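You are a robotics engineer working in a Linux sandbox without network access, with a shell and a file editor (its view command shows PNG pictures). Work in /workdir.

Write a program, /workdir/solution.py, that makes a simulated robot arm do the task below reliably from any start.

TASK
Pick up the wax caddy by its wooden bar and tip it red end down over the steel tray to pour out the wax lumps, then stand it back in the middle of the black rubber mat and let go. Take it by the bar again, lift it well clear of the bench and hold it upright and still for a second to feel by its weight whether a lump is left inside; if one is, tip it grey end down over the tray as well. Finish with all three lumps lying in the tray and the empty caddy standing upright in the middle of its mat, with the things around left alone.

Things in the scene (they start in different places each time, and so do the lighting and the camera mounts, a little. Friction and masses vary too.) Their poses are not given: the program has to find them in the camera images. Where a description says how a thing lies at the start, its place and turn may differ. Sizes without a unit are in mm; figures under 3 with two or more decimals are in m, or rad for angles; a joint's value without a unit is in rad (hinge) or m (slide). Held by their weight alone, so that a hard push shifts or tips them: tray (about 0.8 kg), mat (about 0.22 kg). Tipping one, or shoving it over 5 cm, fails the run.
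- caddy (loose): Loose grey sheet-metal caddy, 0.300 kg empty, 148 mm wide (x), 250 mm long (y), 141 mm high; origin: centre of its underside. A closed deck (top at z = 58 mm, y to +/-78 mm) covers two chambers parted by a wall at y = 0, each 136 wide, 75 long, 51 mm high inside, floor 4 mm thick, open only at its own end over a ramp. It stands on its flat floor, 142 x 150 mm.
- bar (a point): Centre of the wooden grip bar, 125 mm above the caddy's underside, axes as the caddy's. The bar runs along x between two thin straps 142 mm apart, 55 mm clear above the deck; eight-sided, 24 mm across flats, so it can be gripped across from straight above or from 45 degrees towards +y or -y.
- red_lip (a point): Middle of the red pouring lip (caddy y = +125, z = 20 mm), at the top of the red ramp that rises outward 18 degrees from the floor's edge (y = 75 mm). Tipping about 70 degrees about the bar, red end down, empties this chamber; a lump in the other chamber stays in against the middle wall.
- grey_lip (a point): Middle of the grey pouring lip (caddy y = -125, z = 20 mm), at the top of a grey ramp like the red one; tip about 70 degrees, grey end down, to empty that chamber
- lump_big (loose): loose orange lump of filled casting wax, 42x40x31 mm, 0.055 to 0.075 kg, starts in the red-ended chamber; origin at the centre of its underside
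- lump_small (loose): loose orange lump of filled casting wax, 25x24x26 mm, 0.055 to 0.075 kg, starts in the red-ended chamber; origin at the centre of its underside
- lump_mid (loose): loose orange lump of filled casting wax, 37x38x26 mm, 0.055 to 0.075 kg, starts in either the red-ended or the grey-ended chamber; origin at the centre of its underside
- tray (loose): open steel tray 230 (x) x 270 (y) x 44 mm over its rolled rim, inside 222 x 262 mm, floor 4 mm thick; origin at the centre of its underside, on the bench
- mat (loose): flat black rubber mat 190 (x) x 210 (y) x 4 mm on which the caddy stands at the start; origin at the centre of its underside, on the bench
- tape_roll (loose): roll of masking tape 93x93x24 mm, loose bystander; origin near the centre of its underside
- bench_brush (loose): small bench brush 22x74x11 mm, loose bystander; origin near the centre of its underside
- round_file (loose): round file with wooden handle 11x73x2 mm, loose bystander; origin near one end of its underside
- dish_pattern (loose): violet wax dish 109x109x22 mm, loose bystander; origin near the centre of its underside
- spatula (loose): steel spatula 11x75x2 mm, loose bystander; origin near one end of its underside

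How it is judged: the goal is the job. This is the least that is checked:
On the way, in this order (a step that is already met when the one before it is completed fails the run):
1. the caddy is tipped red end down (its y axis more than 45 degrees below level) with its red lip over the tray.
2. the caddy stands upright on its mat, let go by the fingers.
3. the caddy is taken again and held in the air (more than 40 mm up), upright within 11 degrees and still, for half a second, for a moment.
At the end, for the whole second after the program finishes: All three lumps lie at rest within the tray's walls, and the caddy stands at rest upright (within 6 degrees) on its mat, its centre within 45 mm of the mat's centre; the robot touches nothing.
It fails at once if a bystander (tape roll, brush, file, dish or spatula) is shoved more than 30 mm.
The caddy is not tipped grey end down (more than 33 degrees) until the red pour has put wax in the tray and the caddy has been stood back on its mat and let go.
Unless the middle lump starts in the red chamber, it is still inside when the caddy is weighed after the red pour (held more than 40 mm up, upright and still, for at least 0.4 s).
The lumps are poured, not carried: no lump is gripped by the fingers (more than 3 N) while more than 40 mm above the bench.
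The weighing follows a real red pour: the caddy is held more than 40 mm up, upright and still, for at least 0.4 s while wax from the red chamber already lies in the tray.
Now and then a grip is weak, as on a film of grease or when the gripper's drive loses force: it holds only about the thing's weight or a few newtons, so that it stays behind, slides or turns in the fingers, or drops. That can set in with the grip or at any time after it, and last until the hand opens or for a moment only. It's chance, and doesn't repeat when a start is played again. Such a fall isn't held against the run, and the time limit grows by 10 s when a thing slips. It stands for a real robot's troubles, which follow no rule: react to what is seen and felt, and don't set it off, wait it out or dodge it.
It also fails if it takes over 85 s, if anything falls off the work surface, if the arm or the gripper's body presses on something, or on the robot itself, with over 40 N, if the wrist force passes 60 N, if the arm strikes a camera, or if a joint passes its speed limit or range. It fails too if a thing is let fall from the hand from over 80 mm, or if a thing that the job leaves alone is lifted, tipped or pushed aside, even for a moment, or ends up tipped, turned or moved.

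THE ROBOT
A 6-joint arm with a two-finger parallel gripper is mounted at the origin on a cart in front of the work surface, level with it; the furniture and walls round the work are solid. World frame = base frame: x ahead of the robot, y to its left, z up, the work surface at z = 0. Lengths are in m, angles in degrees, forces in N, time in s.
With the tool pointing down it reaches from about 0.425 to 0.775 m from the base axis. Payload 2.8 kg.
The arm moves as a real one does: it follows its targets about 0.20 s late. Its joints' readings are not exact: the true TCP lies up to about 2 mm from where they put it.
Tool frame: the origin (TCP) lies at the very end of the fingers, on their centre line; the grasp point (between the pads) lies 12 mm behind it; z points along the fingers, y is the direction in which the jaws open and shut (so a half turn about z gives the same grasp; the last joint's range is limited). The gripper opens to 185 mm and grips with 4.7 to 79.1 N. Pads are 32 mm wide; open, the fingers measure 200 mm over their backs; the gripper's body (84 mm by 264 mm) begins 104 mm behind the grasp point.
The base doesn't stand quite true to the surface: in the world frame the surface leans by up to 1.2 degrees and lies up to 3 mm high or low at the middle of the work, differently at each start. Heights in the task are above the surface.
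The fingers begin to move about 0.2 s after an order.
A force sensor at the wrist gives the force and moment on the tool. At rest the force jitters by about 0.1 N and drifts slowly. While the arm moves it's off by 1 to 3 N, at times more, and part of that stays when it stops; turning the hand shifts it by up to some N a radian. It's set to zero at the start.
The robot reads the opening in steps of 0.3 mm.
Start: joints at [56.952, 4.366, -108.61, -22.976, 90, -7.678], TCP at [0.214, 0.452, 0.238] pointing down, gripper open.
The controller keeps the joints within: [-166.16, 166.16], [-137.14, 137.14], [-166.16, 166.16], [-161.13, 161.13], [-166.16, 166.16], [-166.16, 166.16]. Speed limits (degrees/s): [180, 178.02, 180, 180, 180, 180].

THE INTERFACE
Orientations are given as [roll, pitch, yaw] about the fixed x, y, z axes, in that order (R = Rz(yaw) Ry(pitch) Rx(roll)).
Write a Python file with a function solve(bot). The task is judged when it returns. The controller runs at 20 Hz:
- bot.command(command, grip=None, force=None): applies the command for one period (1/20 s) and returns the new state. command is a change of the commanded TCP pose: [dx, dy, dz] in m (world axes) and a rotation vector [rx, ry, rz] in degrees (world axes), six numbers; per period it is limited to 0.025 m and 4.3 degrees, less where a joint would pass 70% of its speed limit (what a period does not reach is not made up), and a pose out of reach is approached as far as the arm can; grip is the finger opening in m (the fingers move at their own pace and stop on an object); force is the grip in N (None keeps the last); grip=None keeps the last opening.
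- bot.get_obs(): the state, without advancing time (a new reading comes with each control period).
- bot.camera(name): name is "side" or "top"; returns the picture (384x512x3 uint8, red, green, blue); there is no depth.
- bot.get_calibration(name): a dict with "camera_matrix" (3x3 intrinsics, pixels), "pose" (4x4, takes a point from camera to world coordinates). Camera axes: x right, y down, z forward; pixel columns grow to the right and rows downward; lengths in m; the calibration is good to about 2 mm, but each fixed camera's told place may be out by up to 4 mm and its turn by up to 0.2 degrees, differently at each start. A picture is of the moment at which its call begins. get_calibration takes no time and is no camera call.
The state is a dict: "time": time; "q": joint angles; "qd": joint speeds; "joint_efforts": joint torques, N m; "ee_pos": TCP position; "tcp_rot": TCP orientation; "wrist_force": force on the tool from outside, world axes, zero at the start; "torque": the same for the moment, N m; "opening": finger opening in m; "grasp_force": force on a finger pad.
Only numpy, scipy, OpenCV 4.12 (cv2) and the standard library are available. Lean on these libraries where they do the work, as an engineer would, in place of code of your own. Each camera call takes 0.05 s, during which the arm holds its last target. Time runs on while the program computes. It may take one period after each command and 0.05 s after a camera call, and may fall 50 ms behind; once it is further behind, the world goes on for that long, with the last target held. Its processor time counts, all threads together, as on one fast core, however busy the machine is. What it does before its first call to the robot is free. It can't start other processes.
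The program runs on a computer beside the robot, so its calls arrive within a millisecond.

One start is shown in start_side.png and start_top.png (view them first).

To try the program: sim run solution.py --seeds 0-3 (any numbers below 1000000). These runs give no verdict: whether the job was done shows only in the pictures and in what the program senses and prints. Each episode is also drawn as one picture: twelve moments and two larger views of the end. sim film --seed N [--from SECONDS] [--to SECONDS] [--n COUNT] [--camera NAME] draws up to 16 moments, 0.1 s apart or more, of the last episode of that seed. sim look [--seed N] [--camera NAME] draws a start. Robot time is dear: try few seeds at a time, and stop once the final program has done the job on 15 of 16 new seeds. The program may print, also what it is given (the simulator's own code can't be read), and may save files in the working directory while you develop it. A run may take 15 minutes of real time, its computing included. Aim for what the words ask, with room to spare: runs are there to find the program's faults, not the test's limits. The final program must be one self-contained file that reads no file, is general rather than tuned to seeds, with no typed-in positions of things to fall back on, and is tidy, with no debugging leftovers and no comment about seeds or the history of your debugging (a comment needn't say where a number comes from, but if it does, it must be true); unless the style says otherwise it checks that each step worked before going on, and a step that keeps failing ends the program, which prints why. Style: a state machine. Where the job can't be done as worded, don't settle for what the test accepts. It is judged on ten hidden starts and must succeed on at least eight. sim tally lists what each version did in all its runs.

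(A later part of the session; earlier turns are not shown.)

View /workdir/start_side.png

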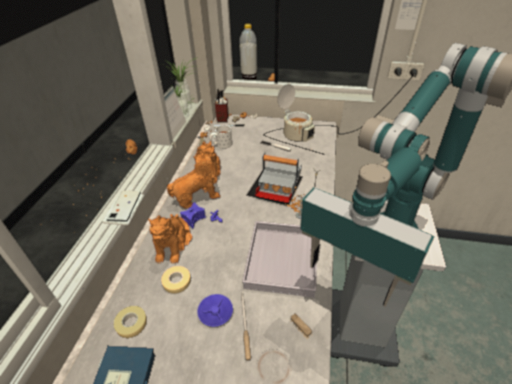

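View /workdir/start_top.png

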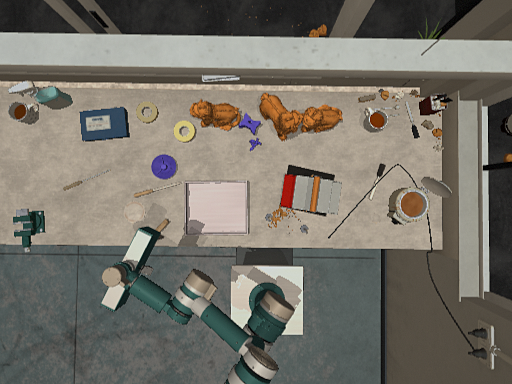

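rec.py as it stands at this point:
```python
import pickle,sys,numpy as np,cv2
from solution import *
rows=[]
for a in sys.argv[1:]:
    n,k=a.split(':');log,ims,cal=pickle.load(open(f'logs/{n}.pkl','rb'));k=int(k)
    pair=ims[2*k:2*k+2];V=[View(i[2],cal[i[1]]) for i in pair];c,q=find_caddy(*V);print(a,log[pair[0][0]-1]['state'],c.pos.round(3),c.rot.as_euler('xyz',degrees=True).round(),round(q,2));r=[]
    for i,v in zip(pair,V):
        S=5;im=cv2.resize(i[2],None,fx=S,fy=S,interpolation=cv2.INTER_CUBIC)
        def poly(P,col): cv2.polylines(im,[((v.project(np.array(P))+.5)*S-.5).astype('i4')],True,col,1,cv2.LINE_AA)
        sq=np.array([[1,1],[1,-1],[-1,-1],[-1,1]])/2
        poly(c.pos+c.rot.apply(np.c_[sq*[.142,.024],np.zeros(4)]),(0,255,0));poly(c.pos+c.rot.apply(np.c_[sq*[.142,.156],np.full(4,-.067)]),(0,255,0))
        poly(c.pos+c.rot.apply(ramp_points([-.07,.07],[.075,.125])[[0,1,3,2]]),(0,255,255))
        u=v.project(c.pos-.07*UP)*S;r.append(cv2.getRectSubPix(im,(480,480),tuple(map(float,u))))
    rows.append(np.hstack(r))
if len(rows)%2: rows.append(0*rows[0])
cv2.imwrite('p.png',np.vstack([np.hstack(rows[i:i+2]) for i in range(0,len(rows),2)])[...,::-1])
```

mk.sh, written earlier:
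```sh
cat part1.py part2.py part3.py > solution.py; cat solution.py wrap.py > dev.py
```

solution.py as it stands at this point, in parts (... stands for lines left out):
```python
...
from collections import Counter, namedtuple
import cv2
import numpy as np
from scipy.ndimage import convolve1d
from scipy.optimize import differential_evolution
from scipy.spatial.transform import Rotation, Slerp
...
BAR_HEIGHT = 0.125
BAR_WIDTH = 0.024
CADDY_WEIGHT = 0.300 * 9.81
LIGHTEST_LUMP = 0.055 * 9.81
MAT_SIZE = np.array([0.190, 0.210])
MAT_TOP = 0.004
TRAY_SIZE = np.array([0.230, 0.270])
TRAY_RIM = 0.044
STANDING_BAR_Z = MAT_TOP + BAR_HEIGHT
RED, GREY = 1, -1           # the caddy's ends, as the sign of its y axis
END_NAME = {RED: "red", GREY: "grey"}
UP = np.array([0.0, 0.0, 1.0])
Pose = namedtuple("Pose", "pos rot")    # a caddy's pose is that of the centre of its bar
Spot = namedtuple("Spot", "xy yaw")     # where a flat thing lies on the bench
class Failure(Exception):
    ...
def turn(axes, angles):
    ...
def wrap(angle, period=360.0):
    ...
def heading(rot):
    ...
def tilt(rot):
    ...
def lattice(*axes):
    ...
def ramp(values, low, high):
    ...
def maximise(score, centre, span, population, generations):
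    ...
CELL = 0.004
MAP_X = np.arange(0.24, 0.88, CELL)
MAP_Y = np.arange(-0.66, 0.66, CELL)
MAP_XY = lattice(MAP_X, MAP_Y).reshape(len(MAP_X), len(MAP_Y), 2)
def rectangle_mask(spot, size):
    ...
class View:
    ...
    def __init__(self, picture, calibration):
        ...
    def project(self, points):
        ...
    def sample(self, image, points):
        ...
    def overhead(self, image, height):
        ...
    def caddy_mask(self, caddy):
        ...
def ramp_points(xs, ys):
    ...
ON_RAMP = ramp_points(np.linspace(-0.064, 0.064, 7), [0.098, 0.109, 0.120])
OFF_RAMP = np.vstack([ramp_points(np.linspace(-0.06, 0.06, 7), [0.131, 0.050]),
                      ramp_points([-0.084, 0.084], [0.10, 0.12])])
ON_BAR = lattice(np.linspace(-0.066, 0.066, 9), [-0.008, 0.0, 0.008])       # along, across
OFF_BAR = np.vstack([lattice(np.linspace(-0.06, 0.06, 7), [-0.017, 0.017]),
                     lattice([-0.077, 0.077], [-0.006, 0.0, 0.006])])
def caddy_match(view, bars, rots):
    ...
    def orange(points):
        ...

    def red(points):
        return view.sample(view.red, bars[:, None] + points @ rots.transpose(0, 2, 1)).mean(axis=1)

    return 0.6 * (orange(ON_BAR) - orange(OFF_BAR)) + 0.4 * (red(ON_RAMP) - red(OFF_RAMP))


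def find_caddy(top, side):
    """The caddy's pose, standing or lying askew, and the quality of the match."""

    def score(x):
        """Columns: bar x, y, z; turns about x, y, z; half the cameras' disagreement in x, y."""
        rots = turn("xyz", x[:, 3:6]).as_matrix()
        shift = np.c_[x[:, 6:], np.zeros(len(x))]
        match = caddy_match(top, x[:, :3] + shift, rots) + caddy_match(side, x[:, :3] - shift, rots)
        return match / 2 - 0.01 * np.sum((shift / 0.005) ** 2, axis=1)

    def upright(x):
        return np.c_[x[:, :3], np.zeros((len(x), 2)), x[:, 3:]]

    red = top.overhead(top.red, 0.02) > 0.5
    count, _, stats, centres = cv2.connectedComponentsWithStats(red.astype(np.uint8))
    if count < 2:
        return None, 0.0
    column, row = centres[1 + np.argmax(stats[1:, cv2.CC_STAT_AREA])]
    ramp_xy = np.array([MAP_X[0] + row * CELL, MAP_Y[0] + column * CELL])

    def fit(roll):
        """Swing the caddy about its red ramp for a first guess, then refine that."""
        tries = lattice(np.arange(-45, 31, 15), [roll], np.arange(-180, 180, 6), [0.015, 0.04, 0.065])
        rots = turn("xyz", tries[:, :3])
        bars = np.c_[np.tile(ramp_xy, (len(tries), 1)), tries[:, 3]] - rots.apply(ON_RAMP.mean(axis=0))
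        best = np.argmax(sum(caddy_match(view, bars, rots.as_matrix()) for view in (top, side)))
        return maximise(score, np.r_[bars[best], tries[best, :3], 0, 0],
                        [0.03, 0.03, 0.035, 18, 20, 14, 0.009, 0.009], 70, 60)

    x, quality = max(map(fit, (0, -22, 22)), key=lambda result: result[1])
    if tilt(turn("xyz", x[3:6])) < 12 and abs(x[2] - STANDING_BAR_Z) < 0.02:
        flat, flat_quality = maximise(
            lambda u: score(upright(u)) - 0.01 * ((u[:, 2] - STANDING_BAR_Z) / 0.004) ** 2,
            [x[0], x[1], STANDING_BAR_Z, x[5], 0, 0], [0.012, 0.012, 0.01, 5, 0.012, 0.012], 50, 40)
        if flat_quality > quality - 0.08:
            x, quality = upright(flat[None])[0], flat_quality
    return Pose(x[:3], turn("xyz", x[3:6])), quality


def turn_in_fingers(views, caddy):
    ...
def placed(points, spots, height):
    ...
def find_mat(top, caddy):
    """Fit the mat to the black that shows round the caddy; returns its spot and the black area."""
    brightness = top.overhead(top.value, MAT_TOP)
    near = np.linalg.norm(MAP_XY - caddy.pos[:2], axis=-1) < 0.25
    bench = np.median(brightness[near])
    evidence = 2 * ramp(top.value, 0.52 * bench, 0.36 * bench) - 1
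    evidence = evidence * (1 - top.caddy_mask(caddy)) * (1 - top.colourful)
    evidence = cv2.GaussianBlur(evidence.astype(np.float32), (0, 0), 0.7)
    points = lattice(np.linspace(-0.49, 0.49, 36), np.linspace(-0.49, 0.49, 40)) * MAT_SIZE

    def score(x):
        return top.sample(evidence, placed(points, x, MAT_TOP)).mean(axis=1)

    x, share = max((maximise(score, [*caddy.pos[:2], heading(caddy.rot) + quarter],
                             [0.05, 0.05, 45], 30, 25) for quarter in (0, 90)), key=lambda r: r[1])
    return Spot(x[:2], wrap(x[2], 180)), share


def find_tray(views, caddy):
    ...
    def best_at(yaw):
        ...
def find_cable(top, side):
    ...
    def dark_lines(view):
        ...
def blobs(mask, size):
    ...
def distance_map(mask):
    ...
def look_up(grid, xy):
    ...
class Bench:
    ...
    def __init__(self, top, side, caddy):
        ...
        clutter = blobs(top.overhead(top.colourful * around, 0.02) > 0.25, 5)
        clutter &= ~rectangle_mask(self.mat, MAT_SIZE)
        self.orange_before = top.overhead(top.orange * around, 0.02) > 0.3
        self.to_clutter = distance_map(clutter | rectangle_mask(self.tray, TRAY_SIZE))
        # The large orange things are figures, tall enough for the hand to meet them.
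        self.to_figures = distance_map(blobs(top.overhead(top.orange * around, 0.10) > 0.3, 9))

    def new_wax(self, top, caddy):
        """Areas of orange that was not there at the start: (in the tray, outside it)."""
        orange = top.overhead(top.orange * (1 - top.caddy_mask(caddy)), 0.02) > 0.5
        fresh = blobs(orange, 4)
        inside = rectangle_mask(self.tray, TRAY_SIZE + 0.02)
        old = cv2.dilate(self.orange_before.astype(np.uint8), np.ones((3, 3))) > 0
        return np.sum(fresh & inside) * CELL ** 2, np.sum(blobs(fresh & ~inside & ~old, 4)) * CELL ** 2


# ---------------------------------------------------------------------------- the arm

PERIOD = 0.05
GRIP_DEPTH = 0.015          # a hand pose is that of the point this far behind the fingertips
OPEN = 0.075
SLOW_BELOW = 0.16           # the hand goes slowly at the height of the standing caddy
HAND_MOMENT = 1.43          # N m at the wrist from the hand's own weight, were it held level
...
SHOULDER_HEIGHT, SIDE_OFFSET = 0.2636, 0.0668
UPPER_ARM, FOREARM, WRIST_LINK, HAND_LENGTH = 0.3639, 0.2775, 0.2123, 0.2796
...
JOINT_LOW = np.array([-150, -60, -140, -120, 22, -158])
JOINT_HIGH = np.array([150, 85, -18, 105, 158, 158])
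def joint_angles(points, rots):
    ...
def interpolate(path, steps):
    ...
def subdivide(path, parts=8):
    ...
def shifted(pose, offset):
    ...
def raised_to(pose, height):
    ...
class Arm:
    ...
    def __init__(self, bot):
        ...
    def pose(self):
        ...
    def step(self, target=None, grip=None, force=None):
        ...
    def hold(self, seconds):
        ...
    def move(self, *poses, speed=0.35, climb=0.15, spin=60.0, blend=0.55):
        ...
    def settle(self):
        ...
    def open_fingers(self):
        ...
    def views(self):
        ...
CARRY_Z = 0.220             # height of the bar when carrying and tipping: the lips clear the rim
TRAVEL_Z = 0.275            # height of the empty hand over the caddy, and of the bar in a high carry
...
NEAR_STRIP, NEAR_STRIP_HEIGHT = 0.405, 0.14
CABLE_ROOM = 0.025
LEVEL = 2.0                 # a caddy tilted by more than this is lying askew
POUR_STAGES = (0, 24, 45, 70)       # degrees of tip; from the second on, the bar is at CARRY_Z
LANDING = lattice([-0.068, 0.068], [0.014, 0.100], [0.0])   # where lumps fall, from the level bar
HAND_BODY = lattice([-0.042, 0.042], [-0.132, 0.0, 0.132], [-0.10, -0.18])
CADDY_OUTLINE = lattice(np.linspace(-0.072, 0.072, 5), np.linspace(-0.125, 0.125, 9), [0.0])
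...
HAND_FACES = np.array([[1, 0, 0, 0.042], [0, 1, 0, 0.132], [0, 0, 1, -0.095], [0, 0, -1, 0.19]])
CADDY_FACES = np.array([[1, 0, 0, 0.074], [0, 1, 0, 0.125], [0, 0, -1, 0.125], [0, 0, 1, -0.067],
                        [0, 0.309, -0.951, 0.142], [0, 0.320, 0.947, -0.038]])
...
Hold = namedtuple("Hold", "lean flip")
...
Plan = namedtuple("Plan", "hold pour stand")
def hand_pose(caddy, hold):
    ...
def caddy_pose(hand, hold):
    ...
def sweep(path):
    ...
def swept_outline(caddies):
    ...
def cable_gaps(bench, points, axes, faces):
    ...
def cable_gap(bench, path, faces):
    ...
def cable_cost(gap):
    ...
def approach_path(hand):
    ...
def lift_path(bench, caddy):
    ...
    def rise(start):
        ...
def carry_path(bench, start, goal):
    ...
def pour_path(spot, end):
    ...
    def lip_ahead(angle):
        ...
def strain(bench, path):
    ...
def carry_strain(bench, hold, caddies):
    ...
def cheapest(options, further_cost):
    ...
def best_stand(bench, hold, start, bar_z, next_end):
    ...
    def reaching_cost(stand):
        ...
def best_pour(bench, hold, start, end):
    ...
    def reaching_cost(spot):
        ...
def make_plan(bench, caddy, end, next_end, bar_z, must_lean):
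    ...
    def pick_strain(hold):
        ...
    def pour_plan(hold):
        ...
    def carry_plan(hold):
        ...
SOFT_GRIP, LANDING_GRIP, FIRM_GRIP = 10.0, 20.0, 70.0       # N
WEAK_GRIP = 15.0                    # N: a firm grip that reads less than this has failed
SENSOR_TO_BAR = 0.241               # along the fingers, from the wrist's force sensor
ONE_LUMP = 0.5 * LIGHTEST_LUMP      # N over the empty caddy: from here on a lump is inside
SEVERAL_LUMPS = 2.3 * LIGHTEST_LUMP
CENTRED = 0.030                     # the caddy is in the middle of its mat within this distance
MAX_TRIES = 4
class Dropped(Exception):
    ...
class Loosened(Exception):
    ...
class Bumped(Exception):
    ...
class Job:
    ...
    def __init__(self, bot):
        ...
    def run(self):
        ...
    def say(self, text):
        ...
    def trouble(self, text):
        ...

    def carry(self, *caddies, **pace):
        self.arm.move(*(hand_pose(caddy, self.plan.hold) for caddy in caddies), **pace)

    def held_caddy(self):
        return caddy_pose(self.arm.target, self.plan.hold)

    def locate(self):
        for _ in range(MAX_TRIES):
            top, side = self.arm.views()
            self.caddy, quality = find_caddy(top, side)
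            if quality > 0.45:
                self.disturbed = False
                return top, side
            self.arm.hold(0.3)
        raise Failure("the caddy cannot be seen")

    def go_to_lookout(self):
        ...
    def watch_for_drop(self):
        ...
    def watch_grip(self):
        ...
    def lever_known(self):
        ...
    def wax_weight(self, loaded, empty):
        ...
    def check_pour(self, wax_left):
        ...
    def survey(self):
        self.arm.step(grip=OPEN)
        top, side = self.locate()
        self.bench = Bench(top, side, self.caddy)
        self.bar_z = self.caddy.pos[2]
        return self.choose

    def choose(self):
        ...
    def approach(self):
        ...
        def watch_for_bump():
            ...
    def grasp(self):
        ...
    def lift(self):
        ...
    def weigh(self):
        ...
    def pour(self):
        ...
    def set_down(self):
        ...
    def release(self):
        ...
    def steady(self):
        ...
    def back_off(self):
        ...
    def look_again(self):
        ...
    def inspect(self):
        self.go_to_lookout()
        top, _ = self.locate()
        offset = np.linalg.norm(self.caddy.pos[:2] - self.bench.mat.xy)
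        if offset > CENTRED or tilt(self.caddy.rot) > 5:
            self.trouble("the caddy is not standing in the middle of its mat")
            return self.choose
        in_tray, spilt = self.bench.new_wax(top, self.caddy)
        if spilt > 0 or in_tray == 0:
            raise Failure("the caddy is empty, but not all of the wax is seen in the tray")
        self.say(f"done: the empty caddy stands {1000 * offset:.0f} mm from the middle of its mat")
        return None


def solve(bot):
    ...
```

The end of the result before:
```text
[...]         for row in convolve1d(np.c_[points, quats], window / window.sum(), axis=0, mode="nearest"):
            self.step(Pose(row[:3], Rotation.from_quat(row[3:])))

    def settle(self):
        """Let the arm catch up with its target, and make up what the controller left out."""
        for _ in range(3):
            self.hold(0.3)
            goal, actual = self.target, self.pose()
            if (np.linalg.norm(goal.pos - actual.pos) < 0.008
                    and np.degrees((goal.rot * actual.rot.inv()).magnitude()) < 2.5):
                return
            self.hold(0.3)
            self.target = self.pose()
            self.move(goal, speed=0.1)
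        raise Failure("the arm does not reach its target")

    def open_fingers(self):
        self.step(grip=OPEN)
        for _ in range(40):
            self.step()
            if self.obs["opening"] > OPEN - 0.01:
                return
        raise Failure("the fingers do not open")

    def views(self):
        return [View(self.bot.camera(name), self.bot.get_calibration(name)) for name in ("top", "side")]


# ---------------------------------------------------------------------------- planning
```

```bash
cd /workdir; python3 - <<'E'
def sub(s,a,b):
    assert s.count(a)==1,(a,s.count(a)); return s.replace(a,b)
s=open('part1.py').read()
s=sub(s,'''def find_caddy(top, side):
    """The caddy's pose, standing or lying askew, and the quality of the match."""''','''def find_caddy(top, side, standing=False):
    """The caddy's pose and the quality of the match; unless known to stand, it may lie askew."""''')
s=sub(s,'''    if tilt(turn("xyz", x[3:6])) < 12 and abs(x[2] - STANDING_BAR_Z) < 0.02:''','''    if standing or (tilt(turn("xyz", x[3:6])) < 15 and abs(x[2] - STANDING_BAR_Z) < 0.03):''')
s=sub(s,"[0.012, 0.012, 0.01, 5, 0.012, 0.012]","[0.015, 0.015, 0.01, 5, 0.012, 0.012]")
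s=sub(s,"        if flat_quality > quality - 0.08:","        if standing or flat_quality > quality - 0.08:")
s=sub(s,'''    def new_wax(self, top, caddy):
        """Areas of orange that was not there at the start: (in the tray, outside it)."""
        orange = top.overhead(top.orange * (1 - top.caddy_mask(caddy)), 0.02) > 0.5
        fresh = blobs(orange, 4)
        inside = rectangle_mask(self.tray, TRAY_SIZE + 0.02)
        old = cv2.dilate(self.orange_before.astype(np.uint8), np.ones((3, 3))) > 0
        return np.sum(fresh & inside) * CELL ** 2, np.sum(blobs(fresh & ~inside & ~old, 4)) * CELL ** 2
''','''    def new_wax(self, top, caddy):
        """Whether lumps of orange that were not there at the start lie (in the tray, outside it)."""
        orange = top.overhead(top.orange * (1 - top.caddy_mask(caddy)), 0.02) > 0.5
        inside = rectangle_mask(self.tray, TRAY_SIZE + 0.02)
        near_old = cv2.dilate(self.orange_before.astype(np.uint8), np.ones((3, 3))) > 0
        return (np.any(blobs(orange & inside, 4) & ~self.orange_before),
                np.any(blobs(orange & ~inside & ~near_old, 4)))
''')
s=sub(s,"returns its spot and the black area.","returns its spot and the share seen.")
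open('part1.py','w').write(s)
s=open('part3.py').read()
s=sub(s,"def locate(self):","def locate(self, standing=False):");s=sub(s,"find_caddy(top, side)","find_caddy(top, side, standing)")
s=sub(s,"top, side = self.locate()","top, side = self.locate(standing=True)")
s=sub(s,"if spilt > 0 or in_tray == 0:","if spilt or not in_tray:")
open('part3.py','w').write(s)
E
sh mk.sh; python3 rec.py 39908:1 84160:1 93583:1 90332:0 90332:1 96314:1; sim run solution.py --seeds 200-207
cat > fe.py <<'E'
import sys,glob,cv2,numpy as np,os
o=[]
for s in sys.argv[1:]:
    f=max(glob.glob(f'pics/film_*_{s}.png'),key=os.path.getmtime);a=cv2.resize(cv2.imread(f)[810:1000,110:470],None,fx=1.35,fy=1.35,interpolation=cv2.INTER_CUBIC);cv2.putText(a,s,(3,20),0,.7,(0,0,255),2);o.append(a)
while len(o)%4:o.append(0*o[0])
cv2.imwrite('p2.png',np.vstack([np.hstack(o[i:i+4]) for i in range(0,len(o),4)]))
E
python3 fe.py $(seq 200 207)
```

View /workdir/p2.png

```text
39908:1 look_again [ 0.623 -0.442  0.153] [22. 20. 11.] 0.79
84160:1 look_again [ 0.501 -0.019  0.14 ] [-11.  -1.  -0.] 0.94
93583:1 look_again [0.345 0.213 0.167] [ 14.  -5. -16.] 0.97
90332:0 survey [ 0.466 -0.28   0.129] [0. 0. 3.] 0.89
90332:1 inspect [ 0.458 -0.289  0.129] [  0.   0. -15.] 0.87
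96314:1 inspect [0.499 0.29  0.132] [ 0.  0. 31.] 0.95
seed 200: ran (41.71 s, 1.11 s of it while the program computed)
  peaks (forces smoothed over 0.04 s; joint_speed as a share of its limit): {'wrist_N': 11.04, 'joint_speed': 0.45}
  printed:
      8.8 s  pouring red end down
     23.5 s  after the red pour, +0.04 N over the empty weight
     32.3 s  weighed -0.05 N over the empty weight: it is empty
     40.1 s  done: the empty caddy stands 4 mm from the middle of its mat
seed 201: ran (51.53 s, 1.28 s of it while the program computed)
  peaks (forces smoothed over 0.04 s; joint_speed as a share of its limit): {'wrist_N': 15.16, 'joint_speed': 0.44}
  printed:
      9.2 s  pouring red end down
     24.7 s  after the red pour, +0.52 N over the empty weight
     32.9 s  weighed +0.61 N over the empty weight: a lump is left
     32.9 s  pouring grey end down
     47.8 s  after the grey pour, -0.00 N over the empty weight
     49.9 s  done: the empty caddy stands 3 mm from the middle of its mat
seed 202: ran (41.18 s, 1.07 s of it while the program computed)
  peaks (forces smoothed over 0.04 s; joint_speed as a share of its limit): {'wrist_N': 7.12, 'joint_speed': 0.45}
  printed:
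      8.7 s  pouring red end down
     22.5 s  after the red pour, +0.00 N over the empty weight
     31.2 s  weighed -0.07 N over the empty weight: it is empty
     39.5 s  done: the empty caddy stands 7 mm from the middle of its mat
seed 203: ran (45.33 s, 1.32 s of it while the program computed)
  peaks (forces smoothed over 0.04 s; joint_speed as a share of its limit): {'wrist_N': 8.11, 'joint_speed': 0.48}
  printed:
      8.9 s  pouring red end down
     24.1 s  after the red pour, -0.05 N over the empty weight
     29.8 s  the grip is too weak to lift with
     35.4 s  weighed -0.07 N over the empty weight: it is empty
     43.7 s  done: the empty caddy stands 3 mm from the middle of its mat
seed 204: ran (41.43 s, 1.33 s of it while the program computed)
  peaks (forces smoothed over 0.04 s; joint_speed as a share of its limit): {'wrist_N': 6.86, 'joint_speed': 0.49}
  printed:
      9.9 s  pouring red end down
     23.5 s  after the red pour, +0.04 N over the empty weight
     32.0 s  weighed +0.01 N over the empty weight: it is empty
     39.7 s  done: the empty caddy stands 3 mm from the middle of its mat
seed 205: ran (44.83 s, 1.27 s of it while the program computed)
  peaks (forces smoothed over 0.04 s; joint_speed as a share of its limit): {'wrist_N': 9.54, 'joint_speed': 0.47}
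  printed:
      6.6 s  the grip is too weak to lift with
     11.3 s  pouring red end down
     26.0 s  after the red pour, -0.03 N over the empty weight
     34.2 s  weighed -0.02 N over the empty weight: it is empty
     43.1 s  done: the empty caddy stands 2 mm from the middle of its mat
seed 206: ran (42.44 s, 1.14 s of it while the program computed)
  peaks (forces smoothed over 0.04 s; joint_speed as a share of its limit): {'wrist_N': 12.28, 'joint_speed': 0.49}
  printed:
      9.5 s  pouring red end down
     24.1 s  after the red pour, +0.09 N over the empty weight
     32.6 s  weighed -0.02 N over the empty weight: it is empty
     40.8 s  done: the empty caddy stands 2 mm from the middle of its mat
seed 207: ran (49.32 s, 1.22 s of it while the program computed)
  peaks (forces smoothed over 0.04 s; joint_speed as a share of its limit): {'wrist_N': 10.66, 'joint_speed': 0.45}
  printed:
      8.9 s  pouring red end down
     22.9 s  after the red pour, +0.43 N over the empty weight
     32.0 s  weighed +0.59 N over the empty weight: a lump is left
     32.0 s  pouring grey end down
     45.6 s  after the grey pour, -0.06 N over the empty weight
     47.7 s  done: the empty caddy stands 3 mm from the middle of its mat
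seed 200 drawn, picture: /workdir/pics/film_57_200.png
seed 201 drawn, picture: /workdir/pics/film_57_201.png
seed 202 drawn, picture: /workdir/pics/film_57_202.png
seed 203 drawn, picture: /workdir/pics/film_57_203.png
seed 204 drawn, picture: /workdir/pics/film_57_204.png
seed 205 drawn, picture: /workdir/pics/film_57_205.png
seed 206 drawn, picture: /workdir/pics/film_57_206.png
seed 207 drawn, picture: /workdir/pics/film_57_207.png
8 run
```

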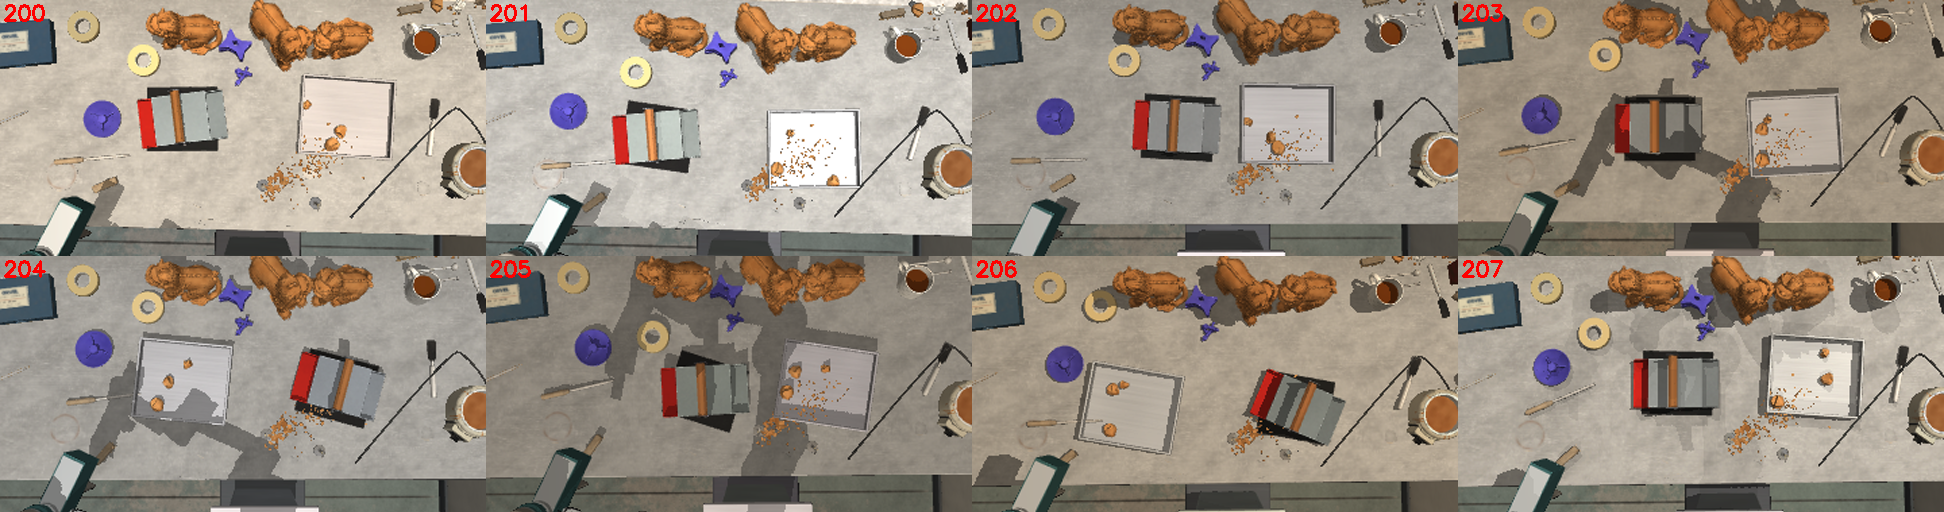

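```bash
cd /workdir; sim run solution.py --seeds 208-215 | grep -v drawn; python3 fe.py $(seq 208 215); sim tally | tail -3
```

View /workdir/p2.png

```text
seed 208: ran (50.63 s, 1.23 s of it while the program computed)
  peaks (forces smoothed over 0.04 s; joint_speed as a share of its limit): {'wrist_N': 12.22, 'joint_speed': 0.51}
  printed:
      9.0 s  pouring red end down
     23.7 s  after the red pour, +0.54 N over the empty weight
     32.6 s  weighed +0.75 N over the empty weight: a lump is left
     32.6 s  pouring grey end down
     47.0 s  after the grey pour, -0.00 N over the empty weight
     49.0 s  done: the empty caddy stands 0 mm from the middle of its mat
seed 209: ran (41.0 s, 1.05 s of it while the program computed)
  peaks (forces smoothed over 0.04 s; joint_speed as a share of its limit): {'wrist_N': 6.8, 'joint_speed': 0.44}
  printed:
      8.7 s  pouring red end down
     22.7 s  after the red pour, -0.04 N over the empty weight
     31.5 s  weighed -0.08 N over the empty weight: it is empty
     39.4 s  done: the empty caddy stands 4 mm from the middle of its mat
seed 210: ran (41.73 s, 1.23 s of it while the program computed)
  peaks (forces smoothed over 0.04 s; joint_speed as a share of its limit): {'wrist_N': 6.31, 'joint_speed': 0.49}
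  printed:
      9.2 s  pouring red end down
     23.2 s  after the red pour, +0.05 N over the empty weight
     32.0 s  weighed -0.17 N over the empty weight: it is empty
     40.1 s  done: the empty caddy stands 2 mm from the middle of its mat
seed 211: ran (50.43 s, 1.07 s of it while the program computed)
  peaks (forces smoothed over 0.04 s; joint_speed as a share of its limit): {'wrist_N': 12.09, 'joint_speed': 0.48}
  printed:
      8.6 s  pouring red end down
     23.5 s  after the red pour, +0.43 N over the empty weight
     32.4 s  weighed +0.67 N over the empty weight: a lump is left
     32.4 s  pouring grey end down
     47.0 s  after the grey pour, +0.02 N over the empty weight
     48.8 s  done: the empty caddy stands 5 mm from the middle of its mat
seed 212: ran (49.53 s, 1.03 s of it while the program computed)
  peaks (forces smoothed over 0.04 s; joint_speed as a share of its limit): {'wrist_N': 8.62, 'joint_speed': 0.48}
  printed:
      9.0 s  pouring red end down
     22.8 s  after the red pour, +0.59 N over the empty weight
     31.2 s  weighed +0.64 N over the empty weight: a lump is left
     31.2 s  pouring grey end down
     45.7 s  after the grey pour, -0.07 N over the empty weight
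     47.8 s  done: the empty caddy stands 4 mm from the middle of its mat
seed 213: ran (50.73 s, 1.13 s of it while the program computed)
  peaks (forces smoothed over 0.04 s; joint_speed as a share of its limit): {'wrist_N': 12.31, 'joint_speed': 0.48}
  printed:
      9.5 s  pouring red end down
     23.6 s  after the red pour, +0.54 N over the empty weight
     32.4 s  weighed +0.66 N over the empty weight: a lump is left
     32.4 s  pouring grey end down
     46.8 s  after the grey pour, -0.03 N over the empty weight
     49.1 s  done: the empty caddy stands 2 mm from the middle of its mat
seed 214: ran (41.44 s, 1.24 s of it while the program computed)
  peaks (forces smoothed over 0.04 s; joint_speed as a share of its limit): {'wrist_N': 8.91, 'joint_speed': 0.44}
  printed:
      8.7 s  pouring red end down
     23.4 s  after the red pour, -0.06 N over the empty weight
     32.2 s  weighed -0.02 N over the empty weight: it is empty
     39.8 s  done: the empty caddy stands 1 mm from the middle of its mat
seed 215: ran (43.48 s, 1.38 s of it while the program computed)
  peaks (forces smoothed over 0.04 s; joint_speed as a share of its limit): {'wrist_N': 6.36, 'joint_speed': 0.45}
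  printed:
      8.9 s  pouring red end down
     25.1 s  after the red pour, -0.04 N over the empty weight
     33.9 s  weighed +0.01 N over the empty weight: it is empty
     41.8 s  done: the empty caddy stands 2 mm from the middle of its mat
8 run
version 8, grab.py: 12 runs, on seeds 104,106,109-111,119,123,130,132,140-141,147; peak wrist force 0 N, highest fall 0 mm, largest shift of a thing to be left alone 0 mm
version 9, dev.py: 5 runs, on seeds 5-6,109,130,147; peak wrist force 19 N, highest fall 53 mm, largest shift of a thing to be left alone 0 mm
version 10, solution.py as it stands: 16 runs, on seeds 200-215; peak wrist force 15 N, highest fall 63 mm, largest shift of a thing to be left alone 0 mm
```

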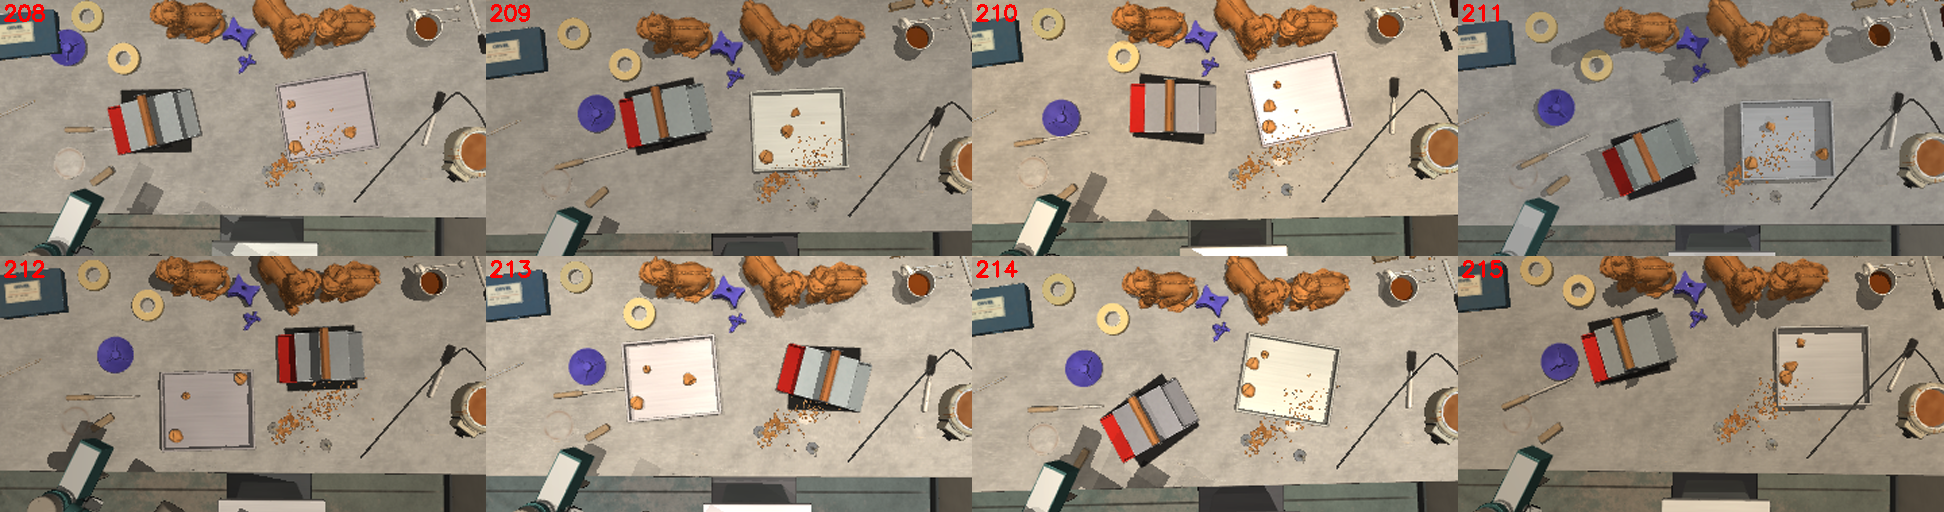

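```bash
cd /workdir; cat > mock.py <<'E'
import pickle,io,contextlib,traceback
from solution import *
import solution
class Bot:
    def __init__(s,name,t_fault,kind):
        s.log,s.ims,s.cal=pickle.load(open(f'logs/{name}.pkl','rb'));o=s.log[0]
        s.p=o['ee_pos'].copy();s.r=turn('xyz',o['tcp_rot']);s.t=0;s.g=.185;s.f=10;s.tf=t_fault;s.kind=kind;s.k=0;s.bad=False
    def get_obs(s):
        held=s.g<.024 and not(s.bad and s.kind=='drop');up=held and s.p[2]>.12
        F=np.array([0,0,-2.94*up]);z=s.r.apply(UP)
        return dict(time=s.t,ee_pos=s.p.copy(),tcp_rot=s.r.as_euler('xyz',degrees=True),wrist_force=F,torque=np.cross(z,-UP)*(1.43+.241*2.94*up),opening=.024 if held else s.g,grasp_force=(5 if s.bad else s.f)*held)
    def command(s,c,grip=None,force=None):
        s.t+=.05;s.p+=c[:3];s.r=Rotation.from_rotvec(c[3:],degrees=True)*s.r
        if grip is not None:s.g=grip
        if force:s.f=force
        if s.tf and s.t>s.tf:s.bad=True;s.tf=None;s.k=1 if s.kind=='drop' else 0;s.t0=s.t
        if s.g>.05 or (s.bad and s.kind=='blip' and s.t>s.t0+.2):s.bad=False
        if s.t>150: raise SystemExit
        return s.get_obs()
    def camera(s,n):
        im=s.ims[2*s.k+(n=='side')][2]
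        if n=='side':s.k=0 if s.t<30 else len(s.ims)//2-1
        return im
    def get_calibration(s,n):return s.cal[n]
for name in(93583,39908,84160):
  for kind in('drop','weak','blip'):
    for t in(6.8,9.5,12.5,14,17):
        b=io.StringIO()
        try:
            with contextlib.redirect_stdout(b):solve(Bot(name,t,kind))
            print(name,kind,t,b.getvalue().splitlines()[-1][:70])
        except BaseException:print(name,kind,t);traceback.print_exc()
E
OMP_NUM_THREADS=1 python3 mock.py; grep -niE "seed|debug|pickle|open\(" solution.py; sim tally | tail -1
```

```text
93583 drop 6.8 stopped: the caddy is empty, but not all of the wax is seen in the tra
93583 drop 9.5 stopped: the caddy is empty, but not all of the wax is seen in the tra
93583 drop 12.5  63.6 s  done: the empty caddy stands 4 mm from the middle of its mat
93583 drop 14  64.5 s  done: the empty caddy stands 4 mm from the middle of its mat
93583 drop 17  67.3 s  done: the empty caddy stands 4 mm from the middle of its mat
93583 weak 6.8 stopped: the caddy is empty, but not all of the wax is seen in the tra
93583 weak 9.5 stopped: the caddy is empty, but not all of the wax is seen in the tra
93583 weak 12.5 stopped: the caddy is empty, but not all of the wax is seen in the tra
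93583 weak 14 stopped: the caddy is empty, but not all of the wax is seen in the tra
93583 weak 17 stopped: the caddy is empty, but not all of the wax is seen in the tra
93583 blip 6.8 stopped: the caddy is empty, but not all of the wax is seen in the tra
93583 blip 9.5 stopped: the caddy is empty, but not all of the wax is seen in the tra
93583 blip 12.5 stopped: the caddy is empty, but not all of the wax is seen in the tra
93583 blip 14 stopped: the caddy is empty, but not all of the wax is seen in the tra
93583 blip 17 stopped: the caddy is empty, but not all of the wax is seen in the tra
39908 drop 6.8 stopped: the caddy is empty, but not all of the wax is seen in the tra
39908 drop 9.5  69.5 s  done: the empty caddy stands 2 mm from the middle of its mat
39908 drop 12.5  61.9 s  done: the empty caddy stands 2 mm from the middle of its mat
39908 drop 14  63.7 s  done: the empty caddy stands 2 mm from the middle of its mat
39908 drop 17  66.4 s  done: the empty caddy stands 2 mm from the middle of its mat
39908 weak 6.8 stopped: the caddy is empty, but not all of the wax is seen in the tra
39908 weak 9.5 stopped: the caddy is empty, but not all of the wax is seen in the tra
39908 weak 12.5 stopped: the caddy is empty, but not all of the wax is seen in the tra
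39908 weak 14 stopped: the caddy is empty, but not all of the wax is seen in the tra
39908 weak 17 stopped: the caddy is empty, but not all of the wax is seen in the tra
39908 blip 6.8 stopped: the caddy is empty, but not all of the wax is seen in the tra
39908 blip 9.5 stopped: the caddy is empty, but not all of the wax is seen in the tra
39908 blip 12.5 stopped: the caddy is empty, but not all of the wax is seen in the tra
39908 blip 14 stopped: the caddy is empty, but not all of the wax is seen in the tra
39908 blip 17 stopped: the caddy is empty, but not all of the wax is seen in the tra
84160 drop 6.8  49.7 s  done: the empty caddy stands 2 mm from the middle of its mat
84160 drop 9.5  53.2 s  done: the empty caddy stands 2 mm from the middle of its mat
84160 drop 12.5  46.2 s  done: the empty caddy stands 2 mm from the middle of its mat
84160 drop 14  47.7 s  done: the empty caddy stands 2 mm from the middle of its mat
84160 drop 17  50.5 s  done: the empty caddy stands 2 mm from the middle of its mat
84160 weak 6.8 stopped: the caddy is empty, but not all of the wax is seen in the tra
84160 weak 9.5 stopped: the caddy is empty, but not all of the wax is seen in the tra
84160 weak 12.5 stopped: the caddy is empty, but not all of the wax is seen in the tra
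84160 weak 14 stopped: the caddy is empty, but not all of the wax is seen in the tra
84160 weak 17 stopped: the caddy is empty, but not all of the wax is seen in the tra
84160 blip 6.8 stopped: the caddy is empty, but not all of the wax is seen in the tra
84160 blip 9.5 stopped: the caddy is empty, but not all of the wax is seen in the tra
84160 blip 12.5 stopped: the caddy is empty, but not all of the wax is seen in the tra
84160 blip 14 stopped: the caddy is empty, but not all of the wax is seen in the tra
84160 blip 17 stopped: the caddy is empty, but not all of the wax is seen in the tra
69:        lambda x: -score(x.T), np.c_[centre - span, centre + span], init=start, seed=0,
version 10, solution.py as it stands: 16 runs, on seeds 200-215; peak wrist force 15 N, highest fall 63 mm, largest shift of a thing to be left alone 0 mm
```

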